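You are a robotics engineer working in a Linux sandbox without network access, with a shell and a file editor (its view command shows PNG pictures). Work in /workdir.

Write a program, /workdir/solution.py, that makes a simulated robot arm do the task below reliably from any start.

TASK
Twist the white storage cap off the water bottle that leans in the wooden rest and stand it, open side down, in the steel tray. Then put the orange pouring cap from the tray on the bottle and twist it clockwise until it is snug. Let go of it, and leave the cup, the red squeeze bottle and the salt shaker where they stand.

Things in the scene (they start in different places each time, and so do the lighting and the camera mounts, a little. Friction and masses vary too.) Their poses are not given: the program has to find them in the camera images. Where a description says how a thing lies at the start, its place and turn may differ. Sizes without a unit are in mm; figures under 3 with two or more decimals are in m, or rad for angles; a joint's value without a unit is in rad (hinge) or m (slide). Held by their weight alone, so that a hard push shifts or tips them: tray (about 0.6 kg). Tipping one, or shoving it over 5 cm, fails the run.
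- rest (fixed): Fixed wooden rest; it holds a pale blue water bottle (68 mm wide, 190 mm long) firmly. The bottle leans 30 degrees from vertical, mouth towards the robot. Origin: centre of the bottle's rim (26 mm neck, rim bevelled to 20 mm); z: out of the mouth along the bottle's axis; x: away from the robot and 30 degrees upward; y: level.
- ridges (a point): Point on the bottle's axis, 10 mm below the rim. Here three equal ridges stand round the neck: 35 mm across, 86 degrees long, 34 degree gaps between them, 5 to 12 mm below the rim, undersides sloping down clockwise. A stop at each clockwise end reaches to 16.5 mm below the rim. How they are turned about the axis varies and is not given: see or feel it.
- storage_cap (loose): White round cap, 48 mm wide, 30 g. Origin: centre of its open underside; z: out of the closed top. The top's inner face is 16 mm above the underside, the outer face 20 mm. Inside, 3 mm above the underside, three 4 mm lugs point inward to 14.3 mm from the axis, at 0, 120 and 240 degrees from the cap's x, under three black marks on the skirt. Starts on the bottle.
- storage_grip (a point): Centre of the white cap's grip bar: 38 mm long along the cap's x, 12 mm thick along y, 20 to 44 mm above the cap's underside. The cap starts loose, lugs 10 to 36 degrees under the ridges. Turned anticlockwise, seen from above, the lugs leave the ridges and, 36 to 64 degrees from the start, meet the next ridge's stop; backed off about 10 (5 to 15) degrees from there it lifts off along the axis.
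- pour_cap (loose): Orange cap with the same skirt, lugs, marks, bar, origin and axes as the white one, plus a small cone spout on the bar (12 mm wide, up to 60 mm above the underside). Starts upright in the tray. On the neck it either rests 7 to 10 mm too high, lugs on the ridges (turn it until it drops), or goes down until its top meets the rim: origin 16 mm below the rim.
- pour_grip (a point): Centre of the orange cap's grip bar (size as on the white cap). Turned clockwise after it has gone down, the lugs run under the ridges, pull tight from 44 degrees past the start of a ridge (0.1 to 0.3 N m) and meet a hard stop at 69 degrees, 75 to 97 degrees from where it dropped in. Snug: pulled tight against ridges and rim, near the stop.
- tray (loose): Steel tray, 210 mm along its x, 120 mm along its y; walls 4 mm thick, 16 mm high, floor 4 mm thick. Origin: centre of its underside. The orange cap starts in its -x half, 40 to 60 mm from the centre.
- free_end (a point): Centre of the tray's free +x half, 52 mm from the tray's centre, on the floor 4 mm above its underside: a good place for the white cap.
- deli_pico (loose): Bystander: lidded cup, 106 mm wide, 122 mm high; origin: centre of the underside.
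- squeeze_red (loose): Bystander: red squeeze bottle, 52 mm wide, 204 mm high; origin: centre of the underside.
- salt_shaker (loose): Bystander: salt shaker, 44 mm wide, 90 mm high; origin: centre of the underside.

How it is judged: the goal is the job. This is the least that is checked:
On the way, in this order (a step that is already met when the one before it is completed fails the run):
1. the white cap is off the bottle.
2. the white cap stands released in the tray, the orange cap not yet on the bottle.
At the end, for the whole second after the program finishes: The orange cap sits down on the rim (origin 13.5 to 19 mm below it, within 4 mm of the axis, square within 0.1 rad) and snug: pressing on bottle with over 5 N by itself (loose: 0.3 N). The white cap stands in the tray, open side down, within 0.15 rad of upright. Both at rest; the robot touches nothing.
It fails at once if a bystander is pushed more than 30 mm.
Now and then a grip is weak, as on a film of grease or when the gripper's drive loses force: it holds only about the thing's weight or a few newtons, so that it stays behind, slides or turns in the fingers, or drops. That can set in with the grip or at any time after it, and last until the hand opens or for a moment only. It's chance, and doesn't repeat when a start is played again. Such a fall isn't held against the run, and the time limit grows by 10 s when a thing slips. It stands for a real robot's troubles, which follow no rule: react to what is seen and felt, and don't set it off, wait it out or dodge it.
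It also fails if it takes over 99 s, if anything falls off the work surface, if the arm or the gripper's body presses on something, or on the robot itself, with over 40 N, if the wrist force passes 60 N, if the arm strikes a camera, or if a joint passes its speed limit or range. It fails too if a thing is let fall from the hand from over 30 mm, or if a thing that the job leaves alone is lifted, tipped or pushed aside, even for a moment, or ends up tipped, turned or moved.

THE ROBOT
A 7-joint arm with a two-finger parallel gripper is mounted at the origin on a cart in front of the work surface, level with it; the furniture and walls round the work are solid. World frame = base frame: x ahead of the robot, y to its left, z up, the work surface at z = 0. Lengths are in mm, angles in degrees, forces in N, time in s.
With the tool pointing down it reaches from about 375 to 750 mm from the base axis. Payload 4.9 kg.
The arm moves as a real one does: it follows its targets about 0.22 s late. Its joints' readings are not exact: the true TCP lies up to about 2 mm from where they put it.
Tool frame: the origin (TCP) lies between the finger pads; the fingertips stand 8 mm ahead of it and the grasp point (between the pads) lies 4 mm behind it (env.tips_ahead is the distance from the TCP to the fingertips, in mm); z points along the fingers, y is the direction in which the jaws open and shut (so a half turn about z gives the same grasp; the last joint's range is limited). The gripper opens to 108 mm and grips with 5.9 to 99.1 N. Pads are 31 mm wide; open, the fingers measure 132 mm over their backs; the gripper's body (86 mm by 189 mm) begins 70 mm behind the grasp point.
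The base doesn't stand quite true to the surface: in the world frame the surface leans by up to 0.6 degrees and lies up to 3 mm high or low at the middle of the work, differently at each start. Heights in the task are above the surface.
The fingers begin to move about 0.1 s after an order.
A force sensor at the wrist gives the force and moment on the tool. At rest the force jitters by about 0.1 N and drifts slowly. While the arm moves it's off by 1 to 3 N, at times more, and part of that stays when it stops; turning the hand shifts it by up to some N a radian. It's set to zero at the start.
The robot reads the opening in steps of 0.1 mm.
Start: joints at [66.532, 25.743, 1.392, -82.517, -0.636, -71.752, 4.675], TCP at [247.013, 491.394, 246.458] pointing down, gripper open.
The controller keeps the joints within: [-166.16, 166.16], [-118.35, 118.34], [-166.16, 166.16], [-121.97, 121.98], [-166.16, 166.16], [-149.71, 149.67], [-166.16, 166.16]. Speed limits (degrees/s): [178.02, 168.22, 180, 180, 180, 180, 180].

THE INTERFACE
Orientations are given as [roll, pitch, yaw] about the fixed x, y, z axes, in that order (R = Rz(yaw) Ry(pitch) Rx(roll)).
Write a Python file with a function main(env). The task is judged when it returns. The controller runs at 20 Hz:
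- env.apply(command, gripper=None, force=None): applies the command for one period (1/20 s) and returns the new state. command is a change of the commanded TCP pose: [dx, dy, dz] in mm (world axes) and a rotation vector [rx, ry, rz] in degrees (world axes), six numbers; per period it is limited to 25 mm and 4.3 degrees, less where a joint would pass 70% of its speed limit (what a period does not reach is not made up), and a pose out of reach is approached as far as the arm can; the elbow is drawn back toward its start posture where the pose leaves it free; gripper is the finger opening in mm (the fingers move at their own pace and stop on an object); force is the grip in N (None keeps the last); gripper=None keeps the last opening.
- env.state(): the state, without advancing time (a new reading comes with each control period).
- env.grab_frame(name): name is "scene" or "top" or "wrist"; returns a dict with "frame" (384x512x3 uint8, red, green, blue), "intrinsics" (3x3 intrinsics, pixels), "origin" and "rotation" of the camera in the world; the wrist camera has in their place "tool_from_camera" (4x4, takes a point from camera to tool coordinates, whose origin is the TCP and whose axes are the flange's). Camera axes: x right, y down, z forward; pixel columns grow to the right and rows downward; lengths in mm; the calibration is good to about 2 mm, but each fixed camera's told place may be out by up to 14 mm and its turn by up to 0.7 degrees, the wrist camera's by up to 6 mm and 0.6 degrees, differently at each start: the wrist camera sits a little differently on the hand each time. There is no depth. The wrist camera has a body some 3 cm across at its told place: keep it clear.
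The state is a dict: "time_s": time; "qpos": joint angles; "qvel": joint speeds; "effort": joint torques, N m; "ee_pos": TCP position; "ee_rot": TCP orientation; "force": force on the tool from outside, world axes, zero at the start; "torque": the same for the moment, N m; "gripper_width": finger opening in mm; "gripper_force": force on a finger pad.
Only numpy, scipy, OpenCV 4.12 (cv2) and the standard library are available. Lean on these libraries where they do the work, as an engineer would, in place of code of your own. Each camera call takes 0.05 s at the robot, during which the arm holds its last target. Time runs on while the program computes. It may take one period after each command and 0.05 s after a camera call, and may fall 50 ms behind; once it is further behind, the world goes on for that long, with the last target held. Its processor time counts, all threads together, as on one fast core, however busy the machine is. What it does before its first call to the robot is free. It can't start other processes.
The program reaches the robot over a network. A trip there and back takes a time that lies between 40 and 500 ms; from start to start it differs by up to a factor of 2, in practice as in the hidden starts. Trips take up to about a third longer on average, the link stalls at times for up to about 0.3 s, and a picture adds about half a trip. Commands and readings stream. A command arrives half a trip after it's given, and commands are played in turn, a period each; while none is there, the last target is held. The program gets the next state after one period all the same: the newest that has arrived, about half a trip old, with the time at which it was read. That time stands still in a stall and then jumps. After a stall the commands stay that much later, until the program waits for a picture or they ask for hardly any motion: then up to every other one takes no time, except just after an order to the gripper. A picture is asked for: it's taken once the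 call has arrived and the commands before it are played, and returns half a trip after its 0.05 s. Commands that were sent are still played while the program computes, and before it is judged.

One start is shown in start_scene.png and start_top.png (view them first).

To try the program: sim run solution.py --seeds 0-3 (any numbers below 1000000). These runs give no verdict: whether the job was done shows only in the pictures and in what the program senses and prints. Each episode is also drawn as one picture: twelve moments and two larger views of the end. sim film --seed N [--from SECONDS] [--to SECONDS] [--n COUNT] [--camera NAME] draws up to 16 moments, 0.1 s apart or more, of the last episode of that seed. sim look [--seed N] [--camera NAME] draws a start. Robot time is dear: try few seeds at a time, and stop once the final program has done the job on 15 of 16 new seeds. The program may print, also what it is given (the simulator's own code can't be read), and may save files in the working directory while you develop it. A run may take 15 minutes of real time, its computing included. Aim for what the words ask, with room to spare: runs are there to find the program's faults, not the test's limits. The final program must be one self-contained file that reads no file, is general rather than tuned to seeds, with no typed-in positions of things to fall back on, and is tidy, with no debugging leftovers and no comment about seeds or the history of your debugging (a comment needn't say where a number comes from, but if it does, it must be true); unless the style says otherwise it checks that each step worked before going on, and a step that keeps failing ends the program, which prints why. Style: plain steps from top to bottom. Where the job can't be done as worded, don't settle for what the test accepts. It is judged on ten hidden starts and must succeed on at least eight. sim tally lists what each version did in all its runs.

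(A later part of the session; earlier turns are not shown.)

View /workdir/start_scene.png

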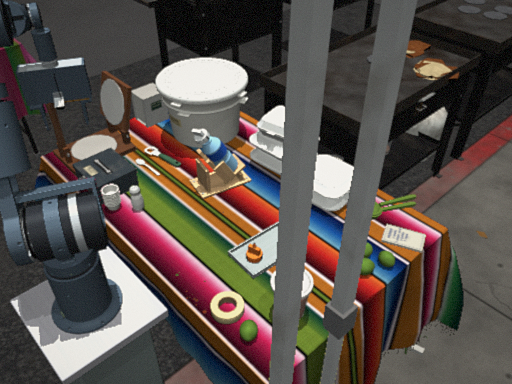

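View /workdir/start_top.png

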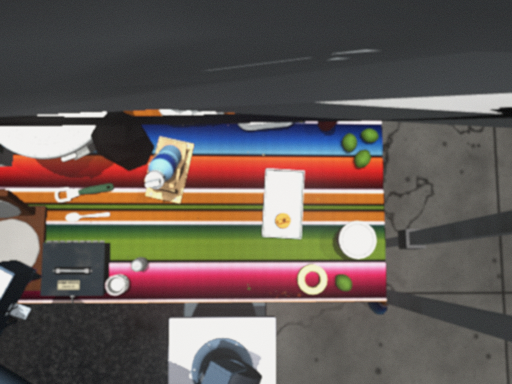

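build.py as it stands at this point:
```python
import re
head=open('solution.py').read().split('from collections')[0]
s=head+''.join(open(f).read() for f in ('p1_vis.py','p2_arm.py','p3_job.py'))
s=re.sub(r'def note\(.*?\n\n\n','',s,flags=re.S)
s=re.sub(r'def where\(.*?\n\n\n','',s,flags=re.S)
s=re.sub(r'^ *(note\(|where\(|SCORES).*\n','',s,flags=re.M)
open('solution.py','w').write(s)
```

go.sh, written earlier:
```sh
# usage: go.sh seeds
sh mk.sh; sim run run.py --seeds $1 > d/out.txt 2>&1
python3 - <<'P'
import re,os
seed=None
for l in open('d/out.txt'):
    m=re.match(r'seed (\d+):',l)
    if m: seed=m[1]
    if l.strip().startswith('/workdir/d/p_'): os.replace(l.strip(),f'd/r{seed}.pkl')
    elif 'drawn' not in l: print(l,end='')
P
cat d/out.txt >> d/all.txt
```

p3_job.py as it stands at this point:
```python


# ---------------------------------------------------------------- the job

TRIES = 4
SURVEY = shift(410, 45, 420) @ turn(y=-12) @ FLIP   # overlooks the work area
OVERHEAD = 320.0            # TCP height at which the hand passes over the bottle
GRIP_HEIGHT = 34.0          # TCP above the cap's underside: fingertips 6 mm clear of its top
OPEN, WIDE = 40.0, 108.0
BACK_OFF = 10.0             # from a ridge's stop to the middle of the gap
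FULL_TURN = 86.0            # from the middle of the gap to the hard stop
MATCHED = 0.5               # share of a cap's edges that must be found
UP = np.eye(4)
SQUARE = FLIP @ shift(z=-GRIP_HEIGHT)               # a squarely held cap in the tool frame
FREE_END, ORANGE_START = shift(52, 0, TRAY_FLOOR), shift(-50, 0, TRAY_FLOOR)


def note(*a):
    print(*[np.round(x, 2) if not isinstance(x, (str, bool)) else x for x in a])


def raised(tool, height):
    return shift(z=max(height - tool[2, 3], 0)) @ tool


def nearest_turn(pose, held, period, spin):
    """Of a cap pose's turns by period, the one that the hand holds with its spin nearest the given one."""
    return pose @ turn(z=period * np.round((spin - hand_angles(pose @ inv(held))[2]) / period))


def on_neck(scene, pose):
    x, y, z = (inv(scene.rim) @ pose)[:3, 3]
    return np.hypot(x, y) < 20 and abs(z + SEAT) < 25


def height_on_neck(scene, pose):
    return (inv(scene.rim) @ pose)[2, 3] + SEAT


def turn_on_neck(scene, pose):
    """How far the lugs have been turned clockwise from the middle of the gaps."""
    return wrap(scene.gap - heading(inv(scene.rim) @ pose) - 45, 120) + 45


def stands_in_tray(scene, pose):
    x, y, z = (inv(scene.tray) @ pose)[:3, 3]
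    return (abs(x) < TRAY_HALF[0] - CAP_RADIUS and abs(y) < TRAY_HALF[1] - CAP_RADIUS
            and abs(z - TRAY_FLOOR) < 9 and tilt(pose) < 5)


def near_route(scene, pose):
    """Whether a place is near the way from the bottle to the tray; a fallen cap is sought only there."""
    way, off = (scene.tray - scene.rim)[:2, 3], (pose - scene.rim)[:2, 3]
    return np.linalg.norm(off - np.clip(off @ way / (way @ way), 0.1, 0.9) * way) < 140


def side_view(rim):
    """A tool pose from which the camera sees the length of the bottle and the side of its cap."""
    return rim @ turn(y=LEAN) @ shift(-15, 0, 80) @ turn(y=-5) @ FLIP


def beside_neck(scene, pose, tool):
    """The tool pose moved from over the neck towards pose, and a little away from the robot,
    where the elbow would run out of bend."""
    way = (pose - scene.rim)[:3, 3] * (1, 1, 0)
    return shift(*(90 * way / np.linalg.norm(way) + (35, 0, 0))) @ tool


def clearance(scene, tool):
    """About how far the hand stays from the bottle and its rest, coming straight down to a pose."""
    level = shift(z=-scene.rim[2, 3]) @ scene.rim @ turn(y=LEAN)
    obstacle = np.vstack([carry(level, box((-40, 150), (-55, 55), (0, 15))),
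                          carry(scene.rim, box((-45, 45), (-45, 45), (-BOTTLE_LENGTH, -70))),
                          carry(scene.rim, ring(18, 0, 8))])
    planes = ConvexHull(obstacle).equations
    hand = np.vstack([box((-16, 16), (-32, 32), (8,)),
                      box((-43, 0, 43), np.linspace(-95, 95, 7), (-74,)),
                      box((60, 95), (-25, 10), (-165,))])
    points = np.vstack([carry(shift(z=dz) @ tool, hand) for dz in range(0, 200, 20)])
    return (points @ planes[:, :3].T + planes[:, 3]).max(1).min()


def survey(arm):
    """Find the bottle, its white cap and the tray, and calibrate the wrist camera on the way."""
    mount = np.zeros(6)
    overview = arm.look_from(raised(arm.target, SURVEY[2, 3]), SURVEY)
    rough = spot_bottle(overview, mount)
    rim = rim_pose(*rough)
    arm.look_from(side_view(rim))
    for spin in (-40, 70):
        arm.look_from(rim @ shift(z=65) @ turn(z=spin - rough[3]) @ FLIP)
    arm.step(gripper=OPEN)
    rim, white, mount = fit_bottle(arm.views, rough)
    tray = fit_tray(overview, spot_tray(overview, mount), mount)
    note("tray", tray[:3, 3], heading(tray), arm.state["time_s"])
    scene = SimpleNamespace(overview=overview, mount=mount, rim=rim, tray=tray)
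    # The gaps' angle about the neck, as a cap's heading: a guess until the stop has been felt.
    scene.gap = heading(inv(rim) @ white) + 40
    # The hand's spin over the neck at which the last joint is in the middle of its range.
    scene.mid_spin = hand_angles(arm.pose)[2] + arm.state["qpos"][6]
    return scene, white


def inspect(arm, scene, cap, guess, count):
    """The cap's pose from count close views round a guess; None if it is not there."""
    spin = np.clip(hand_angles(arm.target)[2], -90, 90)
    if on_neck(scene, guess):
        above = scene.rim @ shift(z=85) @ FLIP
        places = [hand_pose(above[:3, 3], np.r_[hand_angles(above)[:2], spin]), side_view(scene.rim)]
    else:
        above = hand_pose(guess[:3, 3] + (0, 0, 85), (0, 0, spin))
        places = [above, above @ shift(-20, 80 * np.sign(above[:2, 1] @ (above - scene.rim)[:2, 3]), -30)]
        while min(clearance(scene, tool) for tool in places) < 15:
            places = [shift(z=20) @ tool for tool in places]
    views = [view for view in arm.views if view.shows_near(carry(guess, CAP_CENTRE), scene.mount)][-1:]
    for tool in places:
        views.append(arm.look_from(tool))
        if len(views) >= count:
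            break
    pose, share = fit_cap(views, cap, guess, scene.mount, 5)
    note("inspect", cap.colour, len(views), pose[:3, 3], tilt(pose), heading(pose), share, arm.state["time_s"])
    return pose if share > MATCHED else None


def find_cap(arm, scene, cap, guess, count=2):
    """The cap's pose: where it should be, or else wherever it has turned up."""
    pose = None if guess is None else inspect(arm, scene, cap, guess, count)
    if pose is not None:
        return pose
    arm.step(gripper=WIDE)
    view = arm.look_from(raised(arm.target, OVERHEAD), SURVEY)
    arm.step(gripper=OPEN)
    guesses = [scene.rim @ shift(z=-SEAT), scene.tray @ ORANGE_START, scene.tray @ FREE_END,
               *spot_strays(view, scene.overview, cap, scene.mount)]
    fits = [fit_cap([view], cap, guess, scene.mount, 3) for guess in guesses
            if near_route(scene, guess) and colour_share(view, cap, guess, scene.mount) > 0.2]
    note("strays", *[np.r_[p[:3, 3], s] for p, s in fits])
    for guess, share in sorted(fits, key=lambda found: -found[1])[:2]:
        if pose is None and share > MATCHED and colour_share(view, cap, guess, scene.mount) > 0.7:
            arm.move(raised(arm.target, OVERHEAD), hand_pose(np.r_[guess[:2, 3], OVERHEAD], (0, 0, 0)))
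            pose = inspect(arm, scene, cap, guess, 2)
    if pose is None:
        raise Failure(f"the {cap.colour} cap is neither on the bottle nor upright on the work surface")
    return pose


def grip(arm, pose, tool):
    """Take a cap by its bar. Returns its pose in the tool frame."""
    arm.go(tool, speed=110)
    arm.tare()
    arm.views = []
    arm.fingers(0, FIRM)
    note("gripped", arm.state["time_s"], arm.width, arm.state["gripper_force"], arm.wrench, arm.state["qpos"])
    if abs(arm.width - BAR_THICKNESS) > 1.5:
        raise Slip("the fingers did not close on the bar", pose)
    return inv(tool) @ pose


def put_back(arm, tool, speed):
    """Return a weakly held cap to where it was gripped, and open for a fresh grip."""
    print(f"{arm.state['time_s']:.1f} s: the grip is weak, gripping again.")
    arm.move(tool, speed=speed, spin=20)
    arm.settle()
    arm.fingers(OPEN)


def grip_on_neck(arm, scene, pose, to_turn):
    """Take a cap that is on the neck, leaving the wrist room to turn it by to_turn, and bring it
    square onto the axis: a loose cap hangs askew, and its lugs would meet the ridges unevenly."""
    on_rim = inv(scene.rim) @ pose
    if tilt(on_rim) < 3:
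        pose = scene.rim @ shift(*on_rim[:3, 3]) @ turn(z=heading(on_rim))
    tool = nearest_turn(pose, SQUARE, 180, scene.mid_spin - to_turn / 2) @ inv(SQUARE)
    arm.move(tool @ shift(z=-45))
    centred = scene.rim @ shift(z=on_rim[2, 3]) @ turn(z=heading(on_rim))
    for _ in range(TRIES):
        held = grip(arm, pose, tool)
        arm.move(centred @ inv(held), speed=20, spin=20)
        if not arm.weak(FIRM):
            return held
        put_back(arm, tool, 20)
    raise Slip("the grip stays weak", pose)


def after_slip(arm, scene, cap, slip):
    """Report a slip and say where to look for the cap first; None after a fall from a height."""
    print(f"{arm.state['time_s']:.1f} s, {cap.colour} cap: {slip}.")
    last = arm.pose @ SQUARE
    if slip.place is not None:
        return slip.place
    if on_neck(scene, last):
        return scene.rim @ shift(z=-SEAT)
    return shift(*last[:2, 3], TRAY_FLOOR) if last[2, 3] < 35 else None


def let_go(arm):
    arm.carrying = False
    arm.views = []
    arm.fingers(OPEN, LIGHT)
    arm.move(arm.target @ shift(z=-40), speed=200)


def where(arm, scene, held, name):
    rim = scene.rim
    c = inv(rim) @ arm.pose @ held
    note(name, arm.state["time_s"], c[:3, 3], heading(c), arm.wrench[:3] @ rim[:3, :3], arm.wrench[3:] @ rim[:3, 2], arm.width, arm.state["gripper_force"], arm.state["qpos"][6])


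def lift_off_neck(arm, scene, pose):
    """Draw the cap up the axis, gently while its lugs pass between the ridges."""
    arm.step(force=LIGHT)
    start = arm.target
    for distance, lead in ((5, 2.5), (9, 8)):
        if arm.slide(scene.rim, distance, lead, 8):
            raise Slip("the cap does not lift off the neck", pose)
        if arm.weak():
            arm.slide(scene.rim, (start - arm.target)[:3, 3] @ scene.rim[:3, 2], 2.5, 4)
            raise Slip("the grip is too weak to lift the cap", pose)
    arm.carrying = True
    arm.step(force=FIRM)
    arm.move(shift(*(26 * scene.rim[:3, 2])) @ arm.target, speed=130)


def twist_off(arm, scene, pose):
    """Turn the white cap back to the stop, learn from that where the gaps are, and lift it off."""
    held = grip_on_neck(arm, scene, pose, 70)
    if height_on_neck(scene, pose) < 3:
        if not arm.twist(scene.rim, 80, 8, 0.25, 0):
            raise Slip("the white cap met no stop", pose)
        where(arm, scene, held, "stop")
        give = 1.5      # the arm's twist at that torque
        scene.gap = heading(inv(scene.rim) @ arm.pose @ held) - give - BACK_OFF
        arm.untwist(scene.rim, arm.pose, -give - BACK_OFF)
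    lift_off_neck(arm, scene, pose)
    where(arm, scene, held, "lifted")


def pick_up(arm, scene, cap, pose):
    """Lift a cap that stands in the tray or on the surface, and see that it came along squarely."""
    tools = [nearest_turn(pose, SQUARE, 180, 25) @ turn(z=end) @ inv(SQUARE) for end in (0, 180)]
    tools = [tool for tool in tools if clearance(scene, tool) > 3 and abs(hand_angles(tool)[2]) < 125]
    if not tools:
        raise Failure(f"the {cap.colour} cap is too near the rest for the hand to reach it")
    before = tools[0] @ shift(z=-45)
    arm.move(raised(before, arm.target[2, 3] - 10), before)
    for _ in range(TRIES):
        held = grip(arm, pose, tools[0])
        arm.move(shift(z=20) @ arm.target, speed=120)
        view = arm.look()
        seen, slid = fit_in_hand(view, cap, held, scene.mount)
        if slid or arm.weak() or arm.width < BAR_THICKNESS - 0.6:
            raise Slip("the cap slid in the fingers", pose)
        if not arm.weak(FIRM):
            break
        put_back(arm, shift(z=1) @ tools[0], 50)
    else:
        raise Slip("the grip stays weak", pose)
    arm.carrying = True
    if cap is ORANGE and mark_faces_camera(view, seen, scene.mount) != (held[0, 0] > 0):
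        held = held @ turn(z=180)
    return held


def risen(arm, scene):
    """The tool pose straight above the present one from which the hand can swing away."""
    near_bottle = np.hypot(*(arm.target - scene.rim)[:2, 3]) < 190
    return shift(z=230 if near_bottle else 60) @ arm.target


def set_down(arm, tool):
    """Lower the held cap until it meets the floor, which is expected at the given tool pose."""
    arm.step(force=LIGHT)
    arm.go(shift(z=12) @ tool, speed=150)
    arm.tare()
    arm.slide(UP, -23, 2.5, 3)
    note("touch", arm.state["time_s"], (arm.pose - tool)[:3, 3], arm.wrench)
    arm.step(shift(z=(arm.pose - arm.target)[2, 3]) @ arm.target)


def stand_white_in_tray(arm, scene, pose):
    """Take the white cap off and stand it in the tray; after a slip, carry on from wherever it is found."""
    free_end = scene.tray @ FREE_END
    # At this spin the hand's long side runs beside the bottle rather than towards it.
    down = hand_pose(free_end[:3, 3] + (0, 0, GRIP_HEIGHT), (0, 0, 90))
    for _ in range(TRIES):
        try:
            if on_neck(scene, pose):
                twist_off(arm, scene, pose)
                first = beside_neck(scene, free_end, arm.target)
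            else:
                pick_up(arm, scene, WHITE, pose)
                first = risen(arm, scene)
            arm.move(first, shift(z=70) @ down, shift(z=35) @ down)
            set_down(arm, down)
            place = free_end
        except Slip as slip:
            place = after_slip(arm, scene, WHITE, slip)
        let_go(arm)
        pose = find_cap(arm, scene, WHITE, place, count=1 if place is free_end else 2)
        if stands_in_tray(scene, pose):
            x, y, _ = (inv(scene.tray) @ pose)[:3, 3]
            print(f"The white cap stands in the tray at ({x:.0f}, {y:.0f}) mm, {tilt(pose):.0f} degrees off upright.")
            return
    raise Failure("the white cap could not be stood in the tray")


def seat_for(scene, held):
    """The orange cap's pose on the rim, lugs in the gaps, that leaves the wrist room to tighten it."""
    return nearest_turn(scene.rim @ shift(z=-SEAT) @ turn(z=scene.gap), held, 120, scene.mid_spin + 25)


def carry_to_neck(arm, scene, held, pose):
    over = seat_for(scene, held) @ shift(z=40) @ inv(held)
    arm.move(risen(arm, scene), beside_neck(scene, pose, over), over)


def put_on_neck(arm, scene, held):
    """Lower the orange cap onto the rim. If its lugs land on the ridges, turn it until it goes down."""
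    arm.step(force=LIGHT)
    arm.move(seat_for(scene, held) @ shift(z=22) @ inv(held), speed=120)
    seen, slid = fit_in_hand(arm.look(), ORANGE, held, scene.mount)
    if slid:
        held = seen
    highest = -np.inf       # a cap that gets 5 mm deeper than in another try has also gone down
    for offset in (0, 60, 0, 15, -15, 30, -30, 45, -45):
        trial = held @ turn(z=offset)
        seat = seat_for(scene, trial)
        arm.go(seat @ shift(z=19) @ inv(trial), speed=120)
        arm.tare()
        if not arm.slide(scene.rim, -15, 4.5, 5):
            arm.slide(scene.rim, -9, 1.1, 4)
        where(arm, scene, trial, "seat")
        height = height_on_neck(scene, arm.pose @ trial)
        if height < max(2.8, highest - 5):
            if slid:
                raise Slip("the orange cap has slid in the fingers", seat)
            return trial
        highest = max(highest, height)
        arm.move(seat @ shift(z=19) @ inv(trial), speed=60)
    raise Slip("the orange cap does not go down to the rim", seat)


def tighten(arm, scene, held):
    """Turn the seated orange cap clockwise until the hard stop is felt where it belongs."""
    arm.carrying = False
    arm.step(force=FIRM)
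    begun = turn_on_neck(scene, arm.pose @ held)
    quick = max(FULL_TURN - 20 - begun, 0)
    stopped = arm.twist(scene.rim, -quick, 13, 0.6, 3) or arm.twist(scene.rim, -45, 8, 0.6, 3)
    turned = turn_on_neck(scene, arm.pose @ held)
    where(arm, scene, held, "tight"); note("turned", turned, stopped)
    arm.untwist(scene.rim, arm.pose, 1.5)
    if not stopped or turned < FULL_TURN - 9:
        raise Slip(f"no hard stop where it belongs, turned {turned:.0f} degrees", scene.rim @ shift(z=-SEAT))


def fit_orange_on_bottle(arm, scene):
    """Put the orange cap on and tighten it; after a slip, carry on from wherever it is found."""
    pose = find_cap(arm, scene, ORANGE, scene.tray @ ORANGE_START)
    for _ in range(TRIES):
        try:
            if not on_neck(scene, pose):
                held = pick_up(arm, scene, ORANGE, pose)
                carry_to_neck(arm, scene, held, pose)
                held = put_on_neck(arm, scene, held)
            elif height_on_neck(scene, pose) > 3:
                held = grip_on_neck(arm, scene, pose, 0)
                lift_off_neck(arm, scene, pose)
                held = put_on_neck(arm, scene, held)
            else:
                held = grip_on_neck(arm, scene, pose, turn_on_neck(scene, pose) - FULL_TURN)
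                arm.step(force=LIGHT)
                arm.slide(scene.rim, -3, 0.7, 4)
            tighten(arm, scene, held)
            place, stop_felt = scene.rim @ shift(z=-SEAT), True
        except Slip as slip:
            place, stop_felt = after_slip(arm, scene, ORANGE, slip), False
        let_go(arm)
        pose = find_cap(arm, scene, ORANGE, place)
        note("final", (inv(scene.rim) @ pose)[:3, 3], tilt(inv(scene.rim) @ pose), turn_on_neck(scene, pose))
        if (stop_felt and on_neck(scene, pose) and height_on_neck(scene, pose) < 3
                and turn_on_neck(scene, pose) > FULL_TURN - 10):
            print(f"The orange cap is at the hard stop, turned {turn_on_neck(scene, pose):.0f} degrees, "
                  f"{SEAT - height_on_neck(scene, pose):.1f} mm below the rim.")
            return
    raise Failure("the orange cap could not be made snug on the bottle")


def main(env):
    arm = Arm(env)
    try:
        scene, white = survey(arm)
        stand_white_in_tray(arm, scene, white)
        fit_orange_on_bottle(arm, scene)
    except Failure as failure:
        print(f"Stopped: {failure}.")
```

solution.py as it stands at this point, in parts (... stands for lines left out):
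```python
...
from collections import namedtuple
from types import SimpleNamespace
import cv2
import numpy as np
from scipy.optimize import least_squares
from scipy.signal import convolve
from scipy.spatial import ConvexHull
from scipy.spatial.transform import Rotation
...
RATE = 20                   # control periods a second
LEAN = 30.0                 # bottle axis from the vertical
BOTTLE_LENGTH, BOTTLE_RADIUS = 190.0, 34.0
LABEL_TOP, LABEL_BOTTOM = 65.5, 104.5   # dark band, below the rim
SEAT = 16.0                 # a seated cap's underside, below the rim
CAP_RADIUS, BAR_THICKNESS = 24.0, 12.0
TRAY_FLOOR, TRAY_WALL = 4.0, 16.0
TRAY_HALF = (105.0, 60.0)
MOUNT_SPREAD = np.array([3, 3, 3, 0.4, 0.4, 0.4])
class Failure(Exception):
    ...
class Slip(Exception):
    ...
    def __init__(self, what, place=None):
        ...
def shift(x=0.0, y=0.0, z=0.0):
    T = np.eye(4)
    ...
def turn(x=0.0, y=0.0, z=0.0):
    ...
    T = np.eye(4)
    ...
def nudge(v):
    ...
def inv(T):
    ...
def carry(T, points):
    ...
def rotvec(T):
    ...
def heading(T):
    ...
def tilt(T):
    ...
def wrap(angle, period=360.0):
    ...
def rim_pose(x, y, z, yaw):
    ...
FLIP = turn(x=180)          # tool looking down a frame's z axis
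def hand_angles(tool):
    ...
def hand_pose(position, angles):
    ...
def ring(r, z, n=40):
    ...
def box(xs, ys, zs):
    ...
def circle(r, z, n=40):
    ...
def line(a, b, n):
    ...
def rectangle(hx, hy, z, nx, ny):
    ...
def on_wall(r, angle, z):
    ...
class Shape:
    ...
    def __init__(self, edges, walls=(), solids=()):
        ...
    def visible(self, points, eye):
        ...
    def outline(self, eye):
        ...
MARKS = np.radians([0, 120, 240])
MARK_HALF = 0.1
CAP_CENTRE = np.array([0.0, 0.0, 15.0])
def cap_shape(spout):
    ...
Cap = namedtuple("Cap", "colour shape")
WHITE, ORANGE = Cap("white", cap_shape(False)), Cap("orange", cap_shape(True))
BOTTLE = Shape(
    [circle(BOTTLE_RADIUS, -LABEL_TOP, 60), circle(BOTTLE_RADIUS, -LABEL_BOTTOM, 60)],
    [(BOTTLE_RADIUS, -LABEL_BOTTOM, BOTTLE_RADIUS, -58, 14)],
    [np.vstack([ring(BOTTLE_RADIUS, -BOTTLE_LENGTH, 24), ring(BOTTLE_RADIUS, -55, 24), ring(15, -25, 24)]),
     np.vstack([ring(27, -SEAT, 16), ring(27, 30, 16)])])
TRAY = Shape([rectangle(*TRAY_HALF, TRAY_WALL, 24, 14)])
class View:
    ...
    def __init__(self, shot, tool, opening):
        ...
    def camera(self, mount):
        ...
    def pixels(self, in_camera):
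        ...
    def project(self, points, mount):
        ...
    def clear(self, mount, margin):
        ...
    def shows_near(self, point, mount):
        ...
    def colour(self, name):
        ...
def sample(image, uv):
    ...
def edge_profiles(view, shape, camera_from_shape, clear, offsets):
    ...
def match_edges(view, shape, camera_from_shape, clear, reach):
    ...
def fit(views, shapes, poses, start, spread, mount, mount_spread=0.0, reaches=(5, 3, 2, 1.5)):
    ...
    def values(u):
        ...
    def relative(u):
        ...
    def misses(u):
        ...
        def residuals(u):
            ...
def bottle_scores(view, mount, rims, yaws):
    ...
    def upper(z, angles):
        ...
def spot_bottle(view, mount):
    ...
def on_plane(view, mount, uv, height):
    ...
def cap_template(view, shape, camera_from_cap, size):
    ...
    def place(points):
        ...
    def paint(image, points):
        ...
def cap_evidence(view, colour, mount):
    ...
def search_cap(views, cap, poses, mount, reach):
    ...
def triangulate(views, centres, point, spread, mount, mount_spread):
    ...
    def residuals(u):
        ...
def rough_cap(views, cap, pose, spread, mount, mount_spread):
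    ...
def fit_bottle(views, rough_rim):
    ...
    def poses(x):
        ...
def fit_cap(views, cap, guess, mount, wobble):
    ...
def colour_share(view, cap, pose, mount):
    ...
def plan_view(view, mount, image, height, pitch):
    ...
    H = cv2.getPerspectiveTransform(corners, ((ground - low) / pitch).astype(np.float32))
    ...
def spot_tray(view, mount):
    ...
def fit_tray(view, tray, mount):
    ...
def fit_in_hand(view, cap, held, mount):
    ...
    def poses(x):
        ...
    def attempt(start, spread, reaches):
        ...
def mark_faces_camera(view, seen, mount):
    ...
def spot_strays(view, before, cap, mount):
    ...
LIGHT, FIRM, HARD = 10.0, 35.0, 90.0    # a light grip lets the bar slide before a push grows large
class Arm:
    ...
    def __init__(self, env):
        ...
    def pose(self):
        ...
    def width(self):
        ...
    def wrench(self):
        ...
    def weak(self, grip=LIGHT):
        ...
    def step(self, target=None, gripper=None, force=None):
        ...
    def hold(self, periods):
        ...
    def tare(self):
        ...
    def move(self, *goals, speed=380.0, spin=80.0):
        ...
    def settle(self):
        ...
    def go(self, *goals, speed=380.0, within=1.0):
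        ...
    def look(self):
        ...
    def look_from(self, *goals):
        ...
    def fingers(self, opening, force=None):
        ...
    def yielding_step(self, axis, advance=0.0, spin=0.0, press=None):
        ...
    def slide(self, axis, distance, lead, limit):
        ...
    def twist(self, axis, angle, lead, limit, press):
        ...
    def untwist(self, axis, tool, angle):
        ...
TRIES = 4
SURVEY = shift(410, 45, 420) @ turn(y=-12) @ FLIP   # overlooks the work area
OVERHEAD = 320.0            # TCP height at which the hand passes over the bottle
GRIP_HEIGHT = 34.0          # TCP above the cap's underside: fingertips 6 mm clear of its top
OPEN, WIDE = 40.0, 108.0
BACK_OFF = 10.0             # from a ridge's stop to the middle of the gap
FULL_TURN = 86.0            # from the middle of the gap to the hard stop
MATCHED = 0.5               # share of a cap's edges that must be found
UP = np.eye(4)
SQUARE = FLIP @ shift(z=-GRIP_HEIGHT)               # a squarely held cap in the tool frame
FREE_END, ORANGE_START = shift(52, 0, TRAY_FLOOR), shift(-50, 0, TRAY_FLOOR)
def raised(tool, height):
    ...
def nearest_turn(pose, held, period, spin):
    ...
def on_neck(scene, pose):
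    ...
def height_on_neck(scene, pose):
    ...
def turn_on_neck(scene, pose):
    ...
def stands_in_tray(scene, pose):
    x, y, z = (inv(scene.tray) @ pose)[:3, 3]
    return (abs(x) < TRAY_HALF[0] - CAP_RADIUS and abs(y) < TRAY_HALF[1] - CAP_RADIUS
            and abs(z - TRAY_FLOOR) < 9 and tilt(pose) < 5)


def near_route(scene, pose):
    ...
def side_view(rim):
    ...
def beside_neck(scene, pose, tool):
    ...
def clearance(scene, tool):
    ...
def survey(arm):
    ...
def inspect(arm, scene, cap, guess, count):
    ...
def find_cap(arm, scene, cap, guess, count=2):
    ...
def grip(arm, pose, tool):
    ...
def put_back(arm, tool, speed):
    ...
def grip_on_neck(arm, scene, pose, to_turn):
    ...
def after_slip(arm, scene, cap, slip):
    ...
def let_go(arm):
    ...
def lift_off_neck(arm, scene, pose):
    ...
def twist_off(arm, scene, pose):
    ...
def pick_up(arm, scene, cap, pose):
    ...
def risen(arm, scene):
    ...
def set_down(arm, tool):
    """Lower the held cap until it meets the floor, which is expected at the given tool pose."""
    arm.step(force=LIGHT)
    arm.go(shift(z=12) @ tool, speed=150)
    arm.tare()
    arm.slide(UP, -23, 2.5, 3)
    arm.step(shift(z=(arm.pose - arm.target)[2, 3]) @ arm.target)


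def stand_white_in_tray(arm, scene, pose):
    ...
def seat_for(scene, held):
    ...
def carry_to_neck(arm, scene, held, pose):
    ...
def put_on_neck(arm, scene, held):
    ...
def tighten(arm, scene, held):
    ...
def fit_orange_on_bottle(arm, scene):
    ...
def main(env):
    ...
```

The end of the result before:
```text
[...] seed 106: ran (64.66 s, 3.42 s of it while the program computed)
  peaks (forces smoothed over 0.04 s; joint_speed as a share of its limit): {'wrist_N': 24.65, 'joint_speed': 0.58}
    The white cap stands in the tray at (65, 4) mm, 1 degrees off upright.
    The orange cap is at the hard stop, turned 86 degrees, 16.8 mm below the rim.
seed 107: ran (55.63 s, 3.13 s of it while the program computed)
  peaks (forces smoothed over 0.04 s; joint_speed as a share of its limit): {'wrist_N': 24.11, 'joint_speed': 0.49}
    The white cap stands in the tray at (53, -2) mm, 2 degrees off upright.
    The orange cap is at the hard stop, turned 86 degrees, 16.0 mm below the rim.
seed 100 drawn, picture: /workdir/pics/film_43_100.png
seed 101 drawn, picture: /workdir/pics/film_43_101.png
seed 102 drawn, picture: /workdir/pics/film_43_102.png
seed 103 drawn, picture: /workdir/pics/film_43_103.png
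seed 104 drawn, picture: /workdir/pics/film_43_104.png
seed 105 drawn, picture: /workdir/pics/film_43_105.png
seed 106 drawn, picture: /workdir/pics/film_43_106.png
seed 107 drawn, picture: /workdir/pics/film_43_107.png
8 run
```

```bash
cd /workdir; sim film --seed 103 --from 21 --to 31 --n 16 --camera wrist; sim film --seed 106 --from 22 --to 33 --n 16 --camera wrist
```

```text
picture: /workdir/pics/part_3_103.png
picture: /workdir/pics/part_4_106.png
```

View /workdir/pics/part_3_103.png

View /workdir/pics/part_4_106.png

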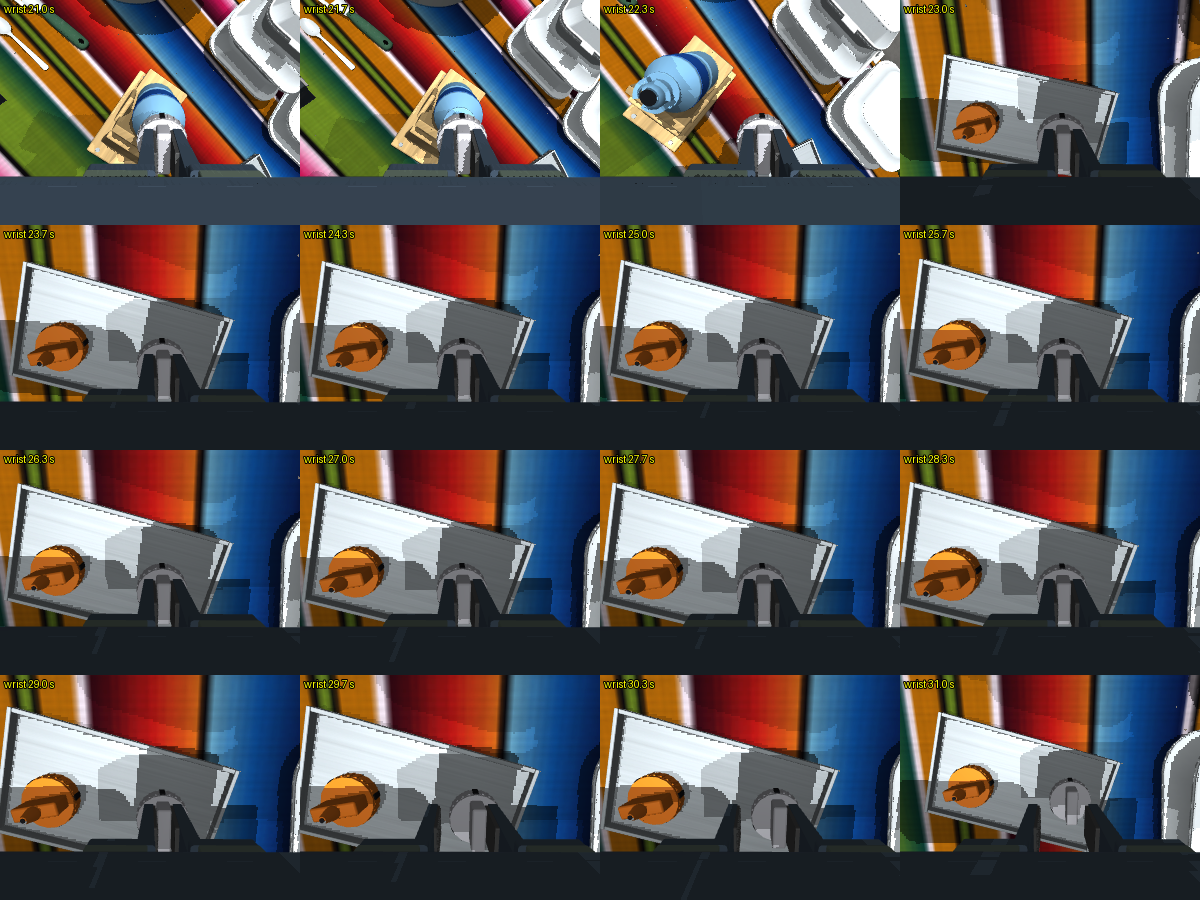

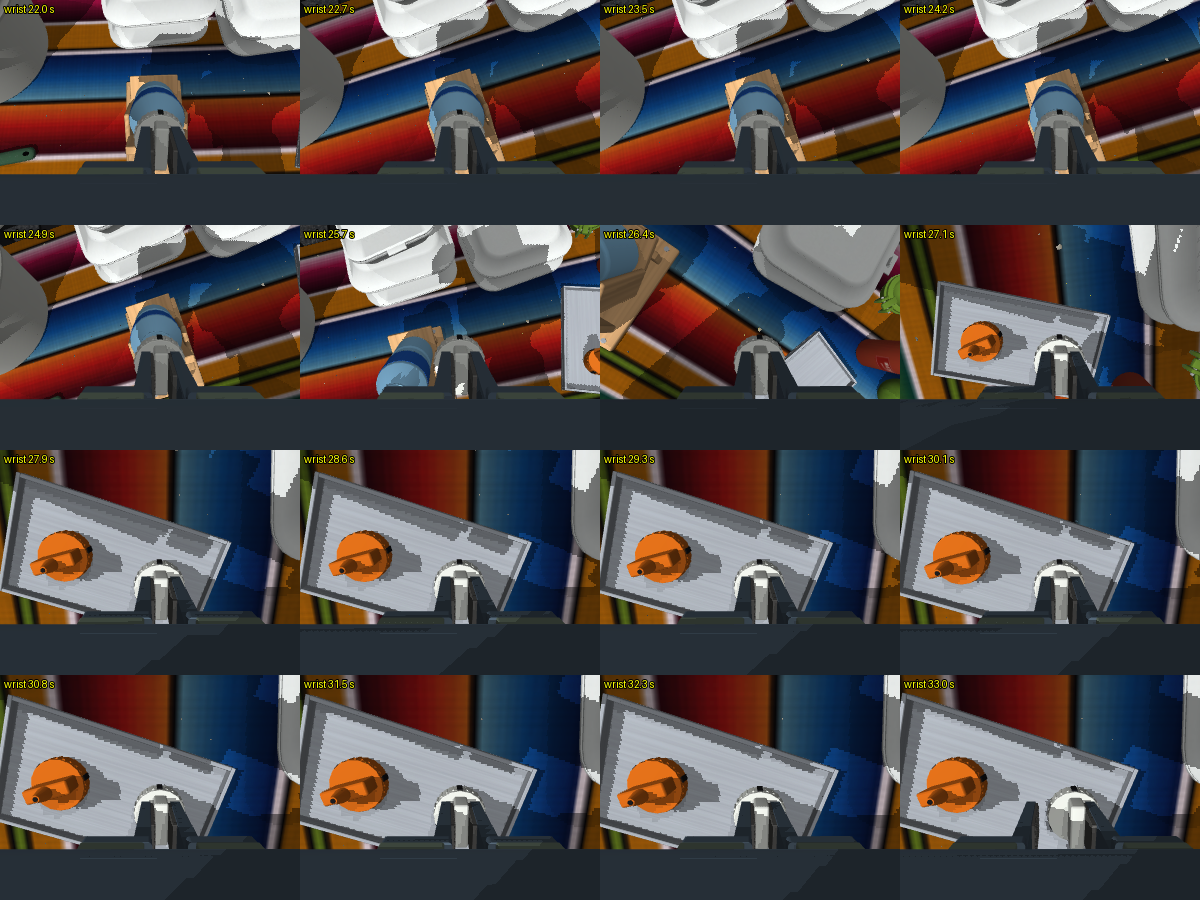

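```bash
cd /workdir; python3 - <<'E'
s=open('p3_job.py').read()
s=s.replace("shift(z=12) @ tool","shift(z=10) @ tool").replace("UP, -23, 2.5, 3)","UP, -21, 2.0, 3)")
s=s.replace('''    arm.step(shift(z=(arm.pose - arm.target)[2, 3]) @ arm.target)
''','''    # Ease off: if the bar has slid, the fingertips press on the cap and would drag it as they open.
    arm.step(shift(z=(arm.pose - arm.target)[2, 3] + 1) @ arm.target)
    arm.hold(7)
''').replace("tilt(pose) < 5)","tilt(pose) < 7)")
open('p3_job.py','w').write(s)
E
python3 build.py; sim run solution.py --seeds 200-207 | grep -v -e "printed:" -e drawn
```

```text
seed 200: ran (61.33 s, 3.62 s of it while the program computed)
  peaks (forces smoothed over 0.04 s; joint_speed as a share of its limit): {'wrist_N': 27.16, 'joint_speed': 0.61}
    The white cap stands in the tray at (53, -1) mm, 1 degrees off upright.
    The orange cap is at the hard stop, turned 86 degrees, 17.1 mm below the rim.
seed 201: ran (79.28 s, 4.79 s of it while the program computed)
  peaks (forces smoothed over 0.04 s; joint_speed as a share of its limit): {'wrist_N': 23.42, 'joint_speed': 0.66}
    The white cap stands in the tray at (52, -1) mm, 1 degrees off upright.
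    58.0 s, orange cap: the grip is too weak to turn the cap.
    The orange cap is at the hard stop, turned 88 degrees, 16.0 mm below the rim.
seed 202: ran (68.42 s, 4.23 s of it while the program computed)
  peaks (forces smoothed over 0.04 s; joint_speed as a share of its limit): {'wrist_N': 15.07, 'joint_speed': 0.5}
    The white cap stands in the tray at (52, -1) mm, 1 degrees off upright.
    37.3 s, orange cap: the cap slid in the fingers.
    The orange cap is at the hard stop, turned 85 degrees, 16.1 mm below the rim.
seed 203: ran (69.98 s, 4.87 s of it while the program computed)
  peaks (forces smoothed over 0.04 s; joint_speed as a share of its limit): {'wrist_N': 24.44, 'joint_speed': 0.63}
    The white cap stands in the tray at (53, -2) mm, 2 degrees off upright.
    38.8 s, orange cap: the cap slid in the fingers.
    The orange cap is at the hard stop, turned 86 degrees, 16.5 mm below the rim.
seed 204: ran (72.79 s, 3.14 s of it while the program computed)
  peaks (forces smoothed over 0.04 s; joint_speed as a share of its limit): {'wrist_N': 22.42, 'joint_speed': 0.69}
    The white cap stands in the tray at (51, -0) mm, 1 degrees off upright.
    63.0 s, orange cap: no hard stop where it belongs, turned 104 degrees.
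    Stopped: the orange cap is neither on the bottle nor upright on the work surface.
seed 205: ran (62.67 s, 3.28 s of it while the program computed)
  peaks (forces smoothed over 0.04 s; joint_speed as a share of its limit): {'wrist_N': 20.37, 'joint_speed': 0.57}
    The white cap stands in the tray at (54, -1) mm, 2 degrees off upright.
    The orange cap is at the hard stop, turned 86 degrees, 16.9 mm below the rim.
seed 206: ran (58.84 s, 3.57 s of it while the program computed)
  peaks (forces smoothed over 0.04 s; joint_speed as a share of its limit): {'wrist_N': 21.86, 'joint_speed': 0.64}
    The white cap stands in the tray at (52, -1) mm, 1 degrees off upright.
    The orange cap is at the hard stop, turned 86 degrees, 17.5 mm below the rim.
seed 207: ran (73.97 s, 3.92 s of it while the program computed)
  peaks (forces smoothed over 0.04 s; joint_speed as a share of its limit): {'wrist_N': 17.95, 'joint_speed': 0.56}
    16.2 s: the grip is weak, gripping again.
    The white cap stands in the tray at (52, -2) mm, 0 degrees off upright.
    51.1 s, orange cap: the grip is too weak to turn the cap.
    The orange cap is at the hard stop, turned 85 degrees, 17.2 mm below the rim.
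8 run
```

```bash
cd /workdir; sim film --seed 204 --from 39 --to 66 --n 16 --camera wrist; ls -t pics | head -3
```

```text
picture: /workdir/pics/part_5_204.png
part_5_204.png
film_51_207.png
film_51_206.png
```

View /workdir/pics/part_5_204.png

View /workdir/pics/film_51_204.png

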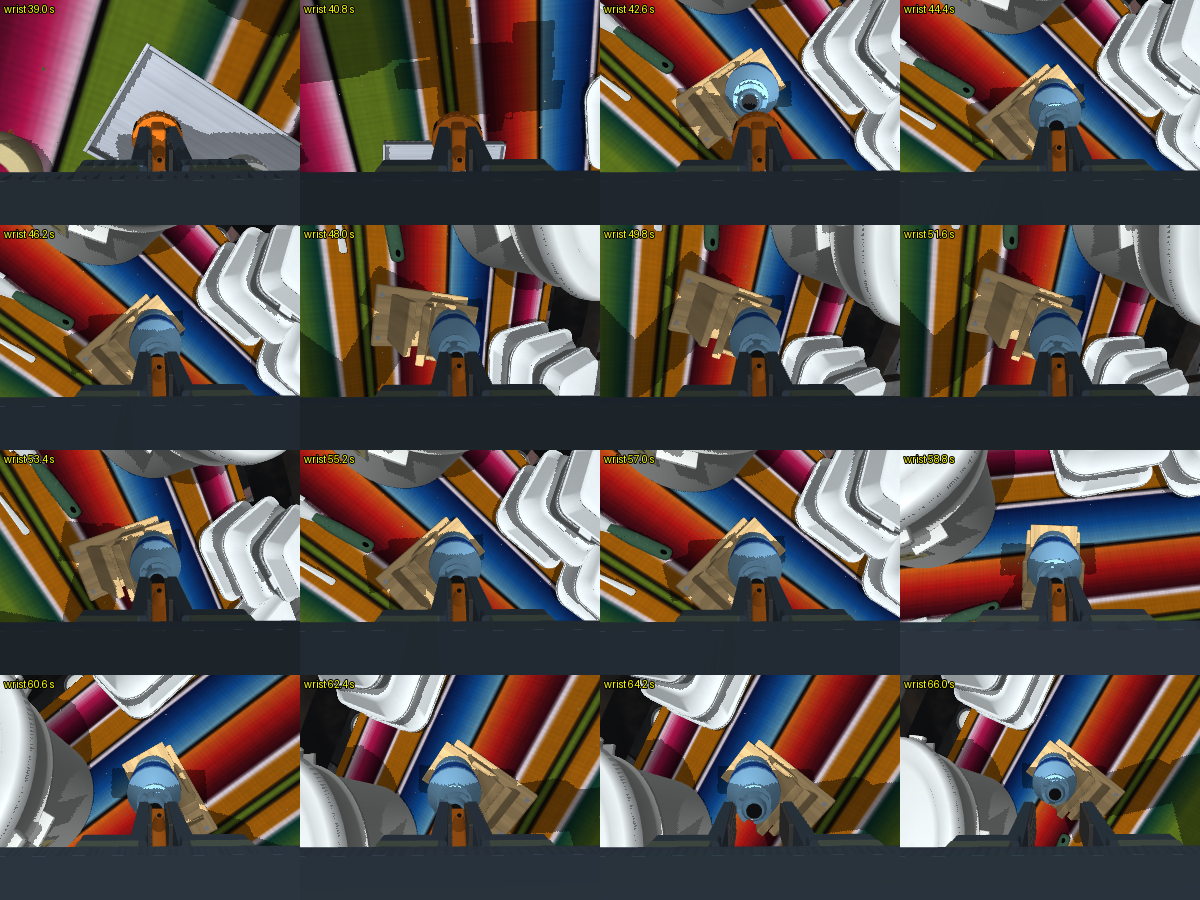

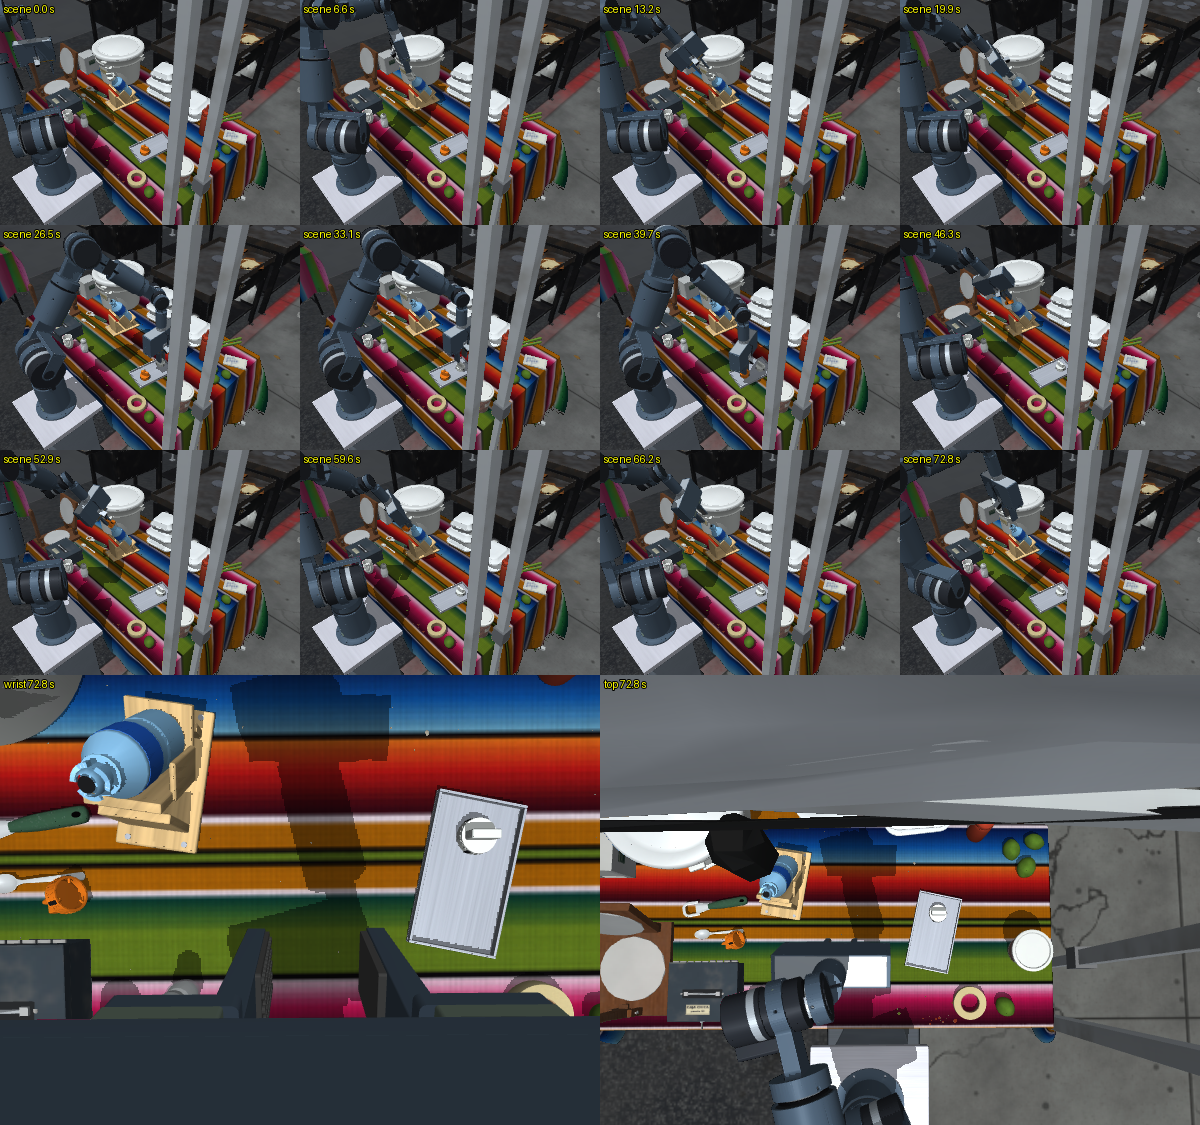

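```bash
cd /workdir; python3 - <<'E'
s=open('p3_job.py').read()
a=s.index("def set_down");b=s.index("def stand_white")
s=s[:a]+'''def set_down(arm, scene, spot, height=10):
    """Carry the held cap to a spot on the tray's floor and feel for the floor from the given height."""
    near_neck = on_neck(scene, arm.target @ SQUARE @ shift(z=-40))
    first = beside_neck(scene, spot, arm.target) if near_neck else risen(arm, scene)
    # At this spin the hand's long side runs beside the bottle rather than towards it.
    down = hand_pose(spot[:3, 3] + (0, 0, GRIP_HEIGHT), (0, 0, 90))
    arm.move(first, shift(z=70) @ down, shift(z=35) @ down)
    arm.step(force=LIGHT)
    arm.go(shift(z=height) @ down, speed=150)
    arm.tare()
    arm.slide(UP, -height - 11, 2.0, 3)
    note("touch", arm.state["time_s"], (arm.pose - down)[:3, 3], arm.wrench)
    # Ease off: if the bar has slid, the fingertips press on the cap and would drag it as they open.
    arm.step(shift(z=(arm.pose - arm.target)[2, 3] + 1) @ arm.target)
    arm.hold(7)


'''+s[b:]
s=s.replace('''    # At this spin the hand's long side runs beside the bottle rather than towards it.
    down = hand_pose(free_end[:3, 3] + (0, 0, GRIP_HEIGHT), (0, 0, 90))
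''','').replace("                first = beside_neck(scene, free_end, arm.target)\n","").replace('''                first = risen(arm, scene)
            arm.move(first, shift(z=70) @ down, shift(z=35) @ down)
            set_down(arm, down)
''','''            set_down(arm, scene, free_end)
''')
a=s.index("def put_on_neck");b=s.index("def fit_orange_on_bottle")
s=s[:a]+'''def take_back(arm, scene, why):
    """Return the orange cap to the tray for a fresh grip: let go here, it might fall off the bottle."""
    height = height_on_neck(scene, arm.target @ SQUARE)
    if height < 20:
        lift_off_neck(arm, scene, scene.rim @ shift(z=-SEAT))
    else:
        arm.move(shift(*(15 * scene.rim[:3, 2])) @ arm.target, speed=130)
    spot = scene.tray @ ORANGE_START
    set_down(arm, scene, spot, height=18)
    raise Slip(why, spot)


def check_in_hand(arm, scene, held):
    if fit_in_hand(arm.look(), ORANGE, held, scene.mount)[1]:
        take_back(arm, scene, "the cap slid in the fingers")


def put_on_neck(arm, scene, held):
    """Lower the orange cap onto the rim. If its lugs land on the ridges, turn it until it goes down."""
    check_in_hand(arm, scene, held)
    highest = -np.inf       # a cap that gets 5 mm deeper than in another try has also gone down
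    for offset in (0, 60, 0, 15, -15, 30, -30, 45, -45):
        trial = held @ turn(z=offset)
        start = seat_for(scene, trial) @ shift(z=19) @ inv(trial)
        arm.go(start, speed=120)
        arm.tare()
        blocked = arm.slide(scene.rim, -6, 3, 5)
        arm.step(force=LIGHT)
        if not (blocked or arm.slide(scene.rim, -9, 4.5, 5)):
            arm.slide(scene.rim, -9, 1.1, 4)
        where(arm, scene, trial, "seat")
        check_in_hand(arm, scene, held)
        height = height_on_neck(scene, arm.pose @ trial)
        if height < 2.8 or height < min(highest - 5, 7):
            return trial
        highest = max(highest, height)
        arm.move(start, speed=60)
    take_back(arm, scene, "the cap does not go down to the rim")


def tighten(arm, scene, held):
    """Turn the seated orange cap clockwise until the hard stop is felt where it belongs."""
    arm.carrying = False
    arm.step(force=FIRM)
    begun = turn_on_neck(scene, arm.pose @ held)
    quick = max(FULL_TURN - 20 - begun, 0)
    if not (arm.twist(scene.rim, -quick, 13, 0.6, 3) or arm.twist(scene.rim, -45, 8, 0.6, 3)):
        take_back(arm, scene, "the cap met no stop")
    turned = turn_on_neck(scene, arm.pose @ held)
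    where(arm, scene, held, "tight"); note("turned", turned)
    arm.untwist(scene.rim, arm.pose, 1.5)
    if turned < FULL_TURN - 9:
        raise Slip(f"the cap jammed after {turned:.0f} degrees", scene.rim @ shift(z=-SEAT))


'''+s[b:]
s=s.replace("    height = height_on_neck(scene, arm.target @ SQUARE)\n    if height < 20:","    if height_on_neck(scene, arm.target @ SQUARE) < 25:")
s=s.replace('''    near_neck = on_neck(scene, arm.target @ SQUARE @ shift(z=-40))
    first = beside_neck(scene, spot, arm.target) if near_neck else risen(arm, scene)
''','''    over_neck = arm.target[2, 3] > scene.rim[2, 3]
    first = beside_neck(scene, spot, arm.target) if over_neck else risen(arm, scene)
''')
open('p3_job.py','w').write(s)
E
cat > pivot.py <<'E'


# test hook: let the orange cap swing once in the fingers near the neck
_s2=Arm.step; D=dict(state=0)
def step2(s,*a,**k):
    sc=D.get('scene')
    if sc is not None and s.carrying and D['state']==0 and np.hypot(*(s.target-sc.rim)[:2,3])<MODE: 
        D['state']=1; print('NUDGE',s.state['time_s'])
    _s2(s,*a,**k)
Arm.step=step2
MODE=45
_f=fit_in_hand
def fit_in_hand(view,cap,held,mount):
    seen,slid=_f(view,cap,held,mount)
    if D['state']==1 and WHEN==D.setdefault('n',0): D['state']=2; return seen,True
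    if D['state']==1: D['n']+=1
    return seen,slid
_o=fit_orange_on_bottle
def fit_orange_on_bottle(arm,scene):
    global WHEN
    WHEN=int(scene.rim[1,3]>200); D.update(scene=scene); _o(arm,scene)
E
python3 build.py; HOOK=pivot.py sh go.sh 204,13 | grep -v -e 'score' -e printed -e start -e mark -e gripped -e lifted
```

```text
seed 204: ran (94.87 s, 3.24 s of it while the program computed)
  peaks (forces smoothed over 0.04 s; joint_speed as a share of its limit): {'wrist_N': 32.87, 'joint_speed': 0.69}
    bottle [535.48 238.33 219.76  -7.43  -0.26  -2.31   0.43 -57.38] [ 0.85  0.59 -2.48  0.24  0.01  0.67] [0.85 0.82]
    tray [ 457.02 -175.18    0.  ] -11.67 11.11
    15.8 s: the grip is weak, gripping again.
    stop 23.94 [  0.42   0.38 -15.75] 1.28 [ 2.9   1.44 -0.7 ] -0.4 11.86 35.02 -110.93
    touch 34.59 [ 0.07  0.03 -3.2 ] [-0.51  0.84  6.13  0.19  0.07  0.  ]
    inspect white 1 [ 506.77 -185.91    4.75] 0.5 -90.41 0.85 37.37
    The white cap stands in the tray at (51, -0) mm, 0 degrees off upright.
    inspect orange 2 [ 406.83 -173.83    3.91] 1.0 -68.99 0.86 39.35
    in hand [ 0.02 -0.4  -0.86 -0.16] 0.74
    NUDGE 45.2167
    in hand [-0.1   0.24 -0.66  0.08] 0.76
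    seat 51.15 [ 0.15 -0.37  1.  ] -130.24 [-1.38 -2.05 16.44] 0.0 11.86 40.37 15.13
    in hand [ 0.03 -0.33  0.47 -0.36] 0.24
      moved [ -5.52  -0.07   2.42 -13.77] 0.65
    touch 61.48 [ 0.01 -0.03  3.4 ] [-0.51  0.79  4.57  0.15  0.12 -0.  ]
    61.9 s, orange cap: the cap slid in the fingers.
    inspect orange 2 [ 407.89 -178.61    3.62] 0.69 -89.63 0.87 66.21
    final [-171.62 -429.94 -150.1 ] 30.42 73.38
    in hand [-0.34 -0.13 -0.47  0.02] 0.73
    in hand [-0.38 -0.43 -0.45 -0.08] 0.71
    seat 80.86 [  0.04  -0.04 -19.51] -130.23 [-1.16  0.05  7.5 ] -0.0 11.98 10.0 14.95
    in hand [-0.27 -0.15 -0.86 -0.22] 0.73
    tight 86.43 [ -0.02   0.52 -19.59] 142.08 [  0.03   2.06 -12.92] 0.62 11.86 35.02 91.69
    turned 87.7
    inspect orange 2 [543.77 237.38 205.54] 29.65 132.76 0.8 92.89
    final [  0.04   0.13 -16.48] 0.77 85.6
    The orange cap is at the hard stop, turned 86 degrees, 16.5 mm below the rim.
    WEAK [(15.5, 6.1), (15.6, 5.1), (15.7, 5.1), (15.8, 5.1), (15.9, 5.1), (16.0, 5.1), (16.1, 5.1), (16.2, 5.1), (16.3, 5.1), (16.4, 5.1), (16.5, 5.1), (16.6, 5.1), (16.7, 5.1), (16.8, 5.1), (16.9, 5.1), (35.0, 7.0), (35.2, 4.9), (35.3, 7.9)]
    q range [ -18.78   -0.29  -34.46 -118.81  -34.77  -93.84 -133.48] [ 67.48  41.19   3.5  -65.23  12.22 -32.17 100.19]
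seed 13: ran (83.89 s, 4.36 s of it while the program computed)
  peaks (forces smoothed over 0.04 s; joint_speed as a share of its limit): {'wrist_N': 22.41, 'joint_speed': 0.63}
    bottle [528.66 143.15 217.91  -7.95  -0.47  -2.68   0.16 -71.08] [-3.91 -0.82  1.33 -0.3  -0.16  0.1 ] [0.85 0.75]
    tray [ 514.1  -168.63    0.  ] -3.63 10.42
    stop 19.63 [  0.27  -0.37 -15.86] -28.14 [ 1.55 -1.95  0.42] -0.33 11.86 34.92 -89.18
    touch 28.78 [0.19 0.11 2.9 ] [-0.22 -0.17  3.44  0.11  0.09 -0.  ]
    inspect white 1 [ 565.43 -172.98    4.04] 0.17 -89.01 0.79 32.17
    The white cap stands in the tray at (51, -1) mm, 0 degrees off upright.
    inspect orange 2 [ 464.68 -175.06    5.08] 0.98 -3.19 0.7 34.12
    in hand [-0.06 -0.18 -0.18 -0.43] 0.79
    NUDGE 41.1667
    in hand [-0.01 -0.14 -0.13 -0.39] 0.68
    touch 50.65 [-0.01 -0.   -4.54] [ 0.08  0.84  7.98  0.25  0.08 -0.01]
    51.0 s, orange cap: the cap slid in the fingers.
    inspect orange 2 [ 463.63 -164.6     4.61] 0.96 89.66 0.77 55.38
    final [-126.97 -313.79 -172.78] 30.98 104.22
    in hand [-0.57 -0.3  -0.3  -0.36] 0.68
    in hand [-0.54 -0.21 -0.34 -0.38] 0.73
    seat 71.24 [  0.07   0.04 -18.52] 80.35 [-0.53 -0.36  4.9 ] 0.01 11.98 10.0 -22.2
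    in hand [-0.54 -0.32 -0.54 -0.38] 0.79
    tight 75.96 [  0.4   -0.19 -18.9 ] -7.13 [3.31 1.44 4.05] 0.65 11.86 35.07 46.41
    turned 87.48
    inspect orange 2 [537.27 142.17 203.08] 29.46 -14.39 0.83 81.83
    final [ -0.05   0.22 -17.17] 1.21 85.97
    The orange cap is at the hard stop, turned 86 degrees, 17.2 mm below the rim.
    q range [ -15.81   -0.15  -44.05 -118.41  -33.78  -94.08 -114.95] [ 72.65  44.37   3.56 -64.88  17.36 -26.27  89.48]
2 run
```

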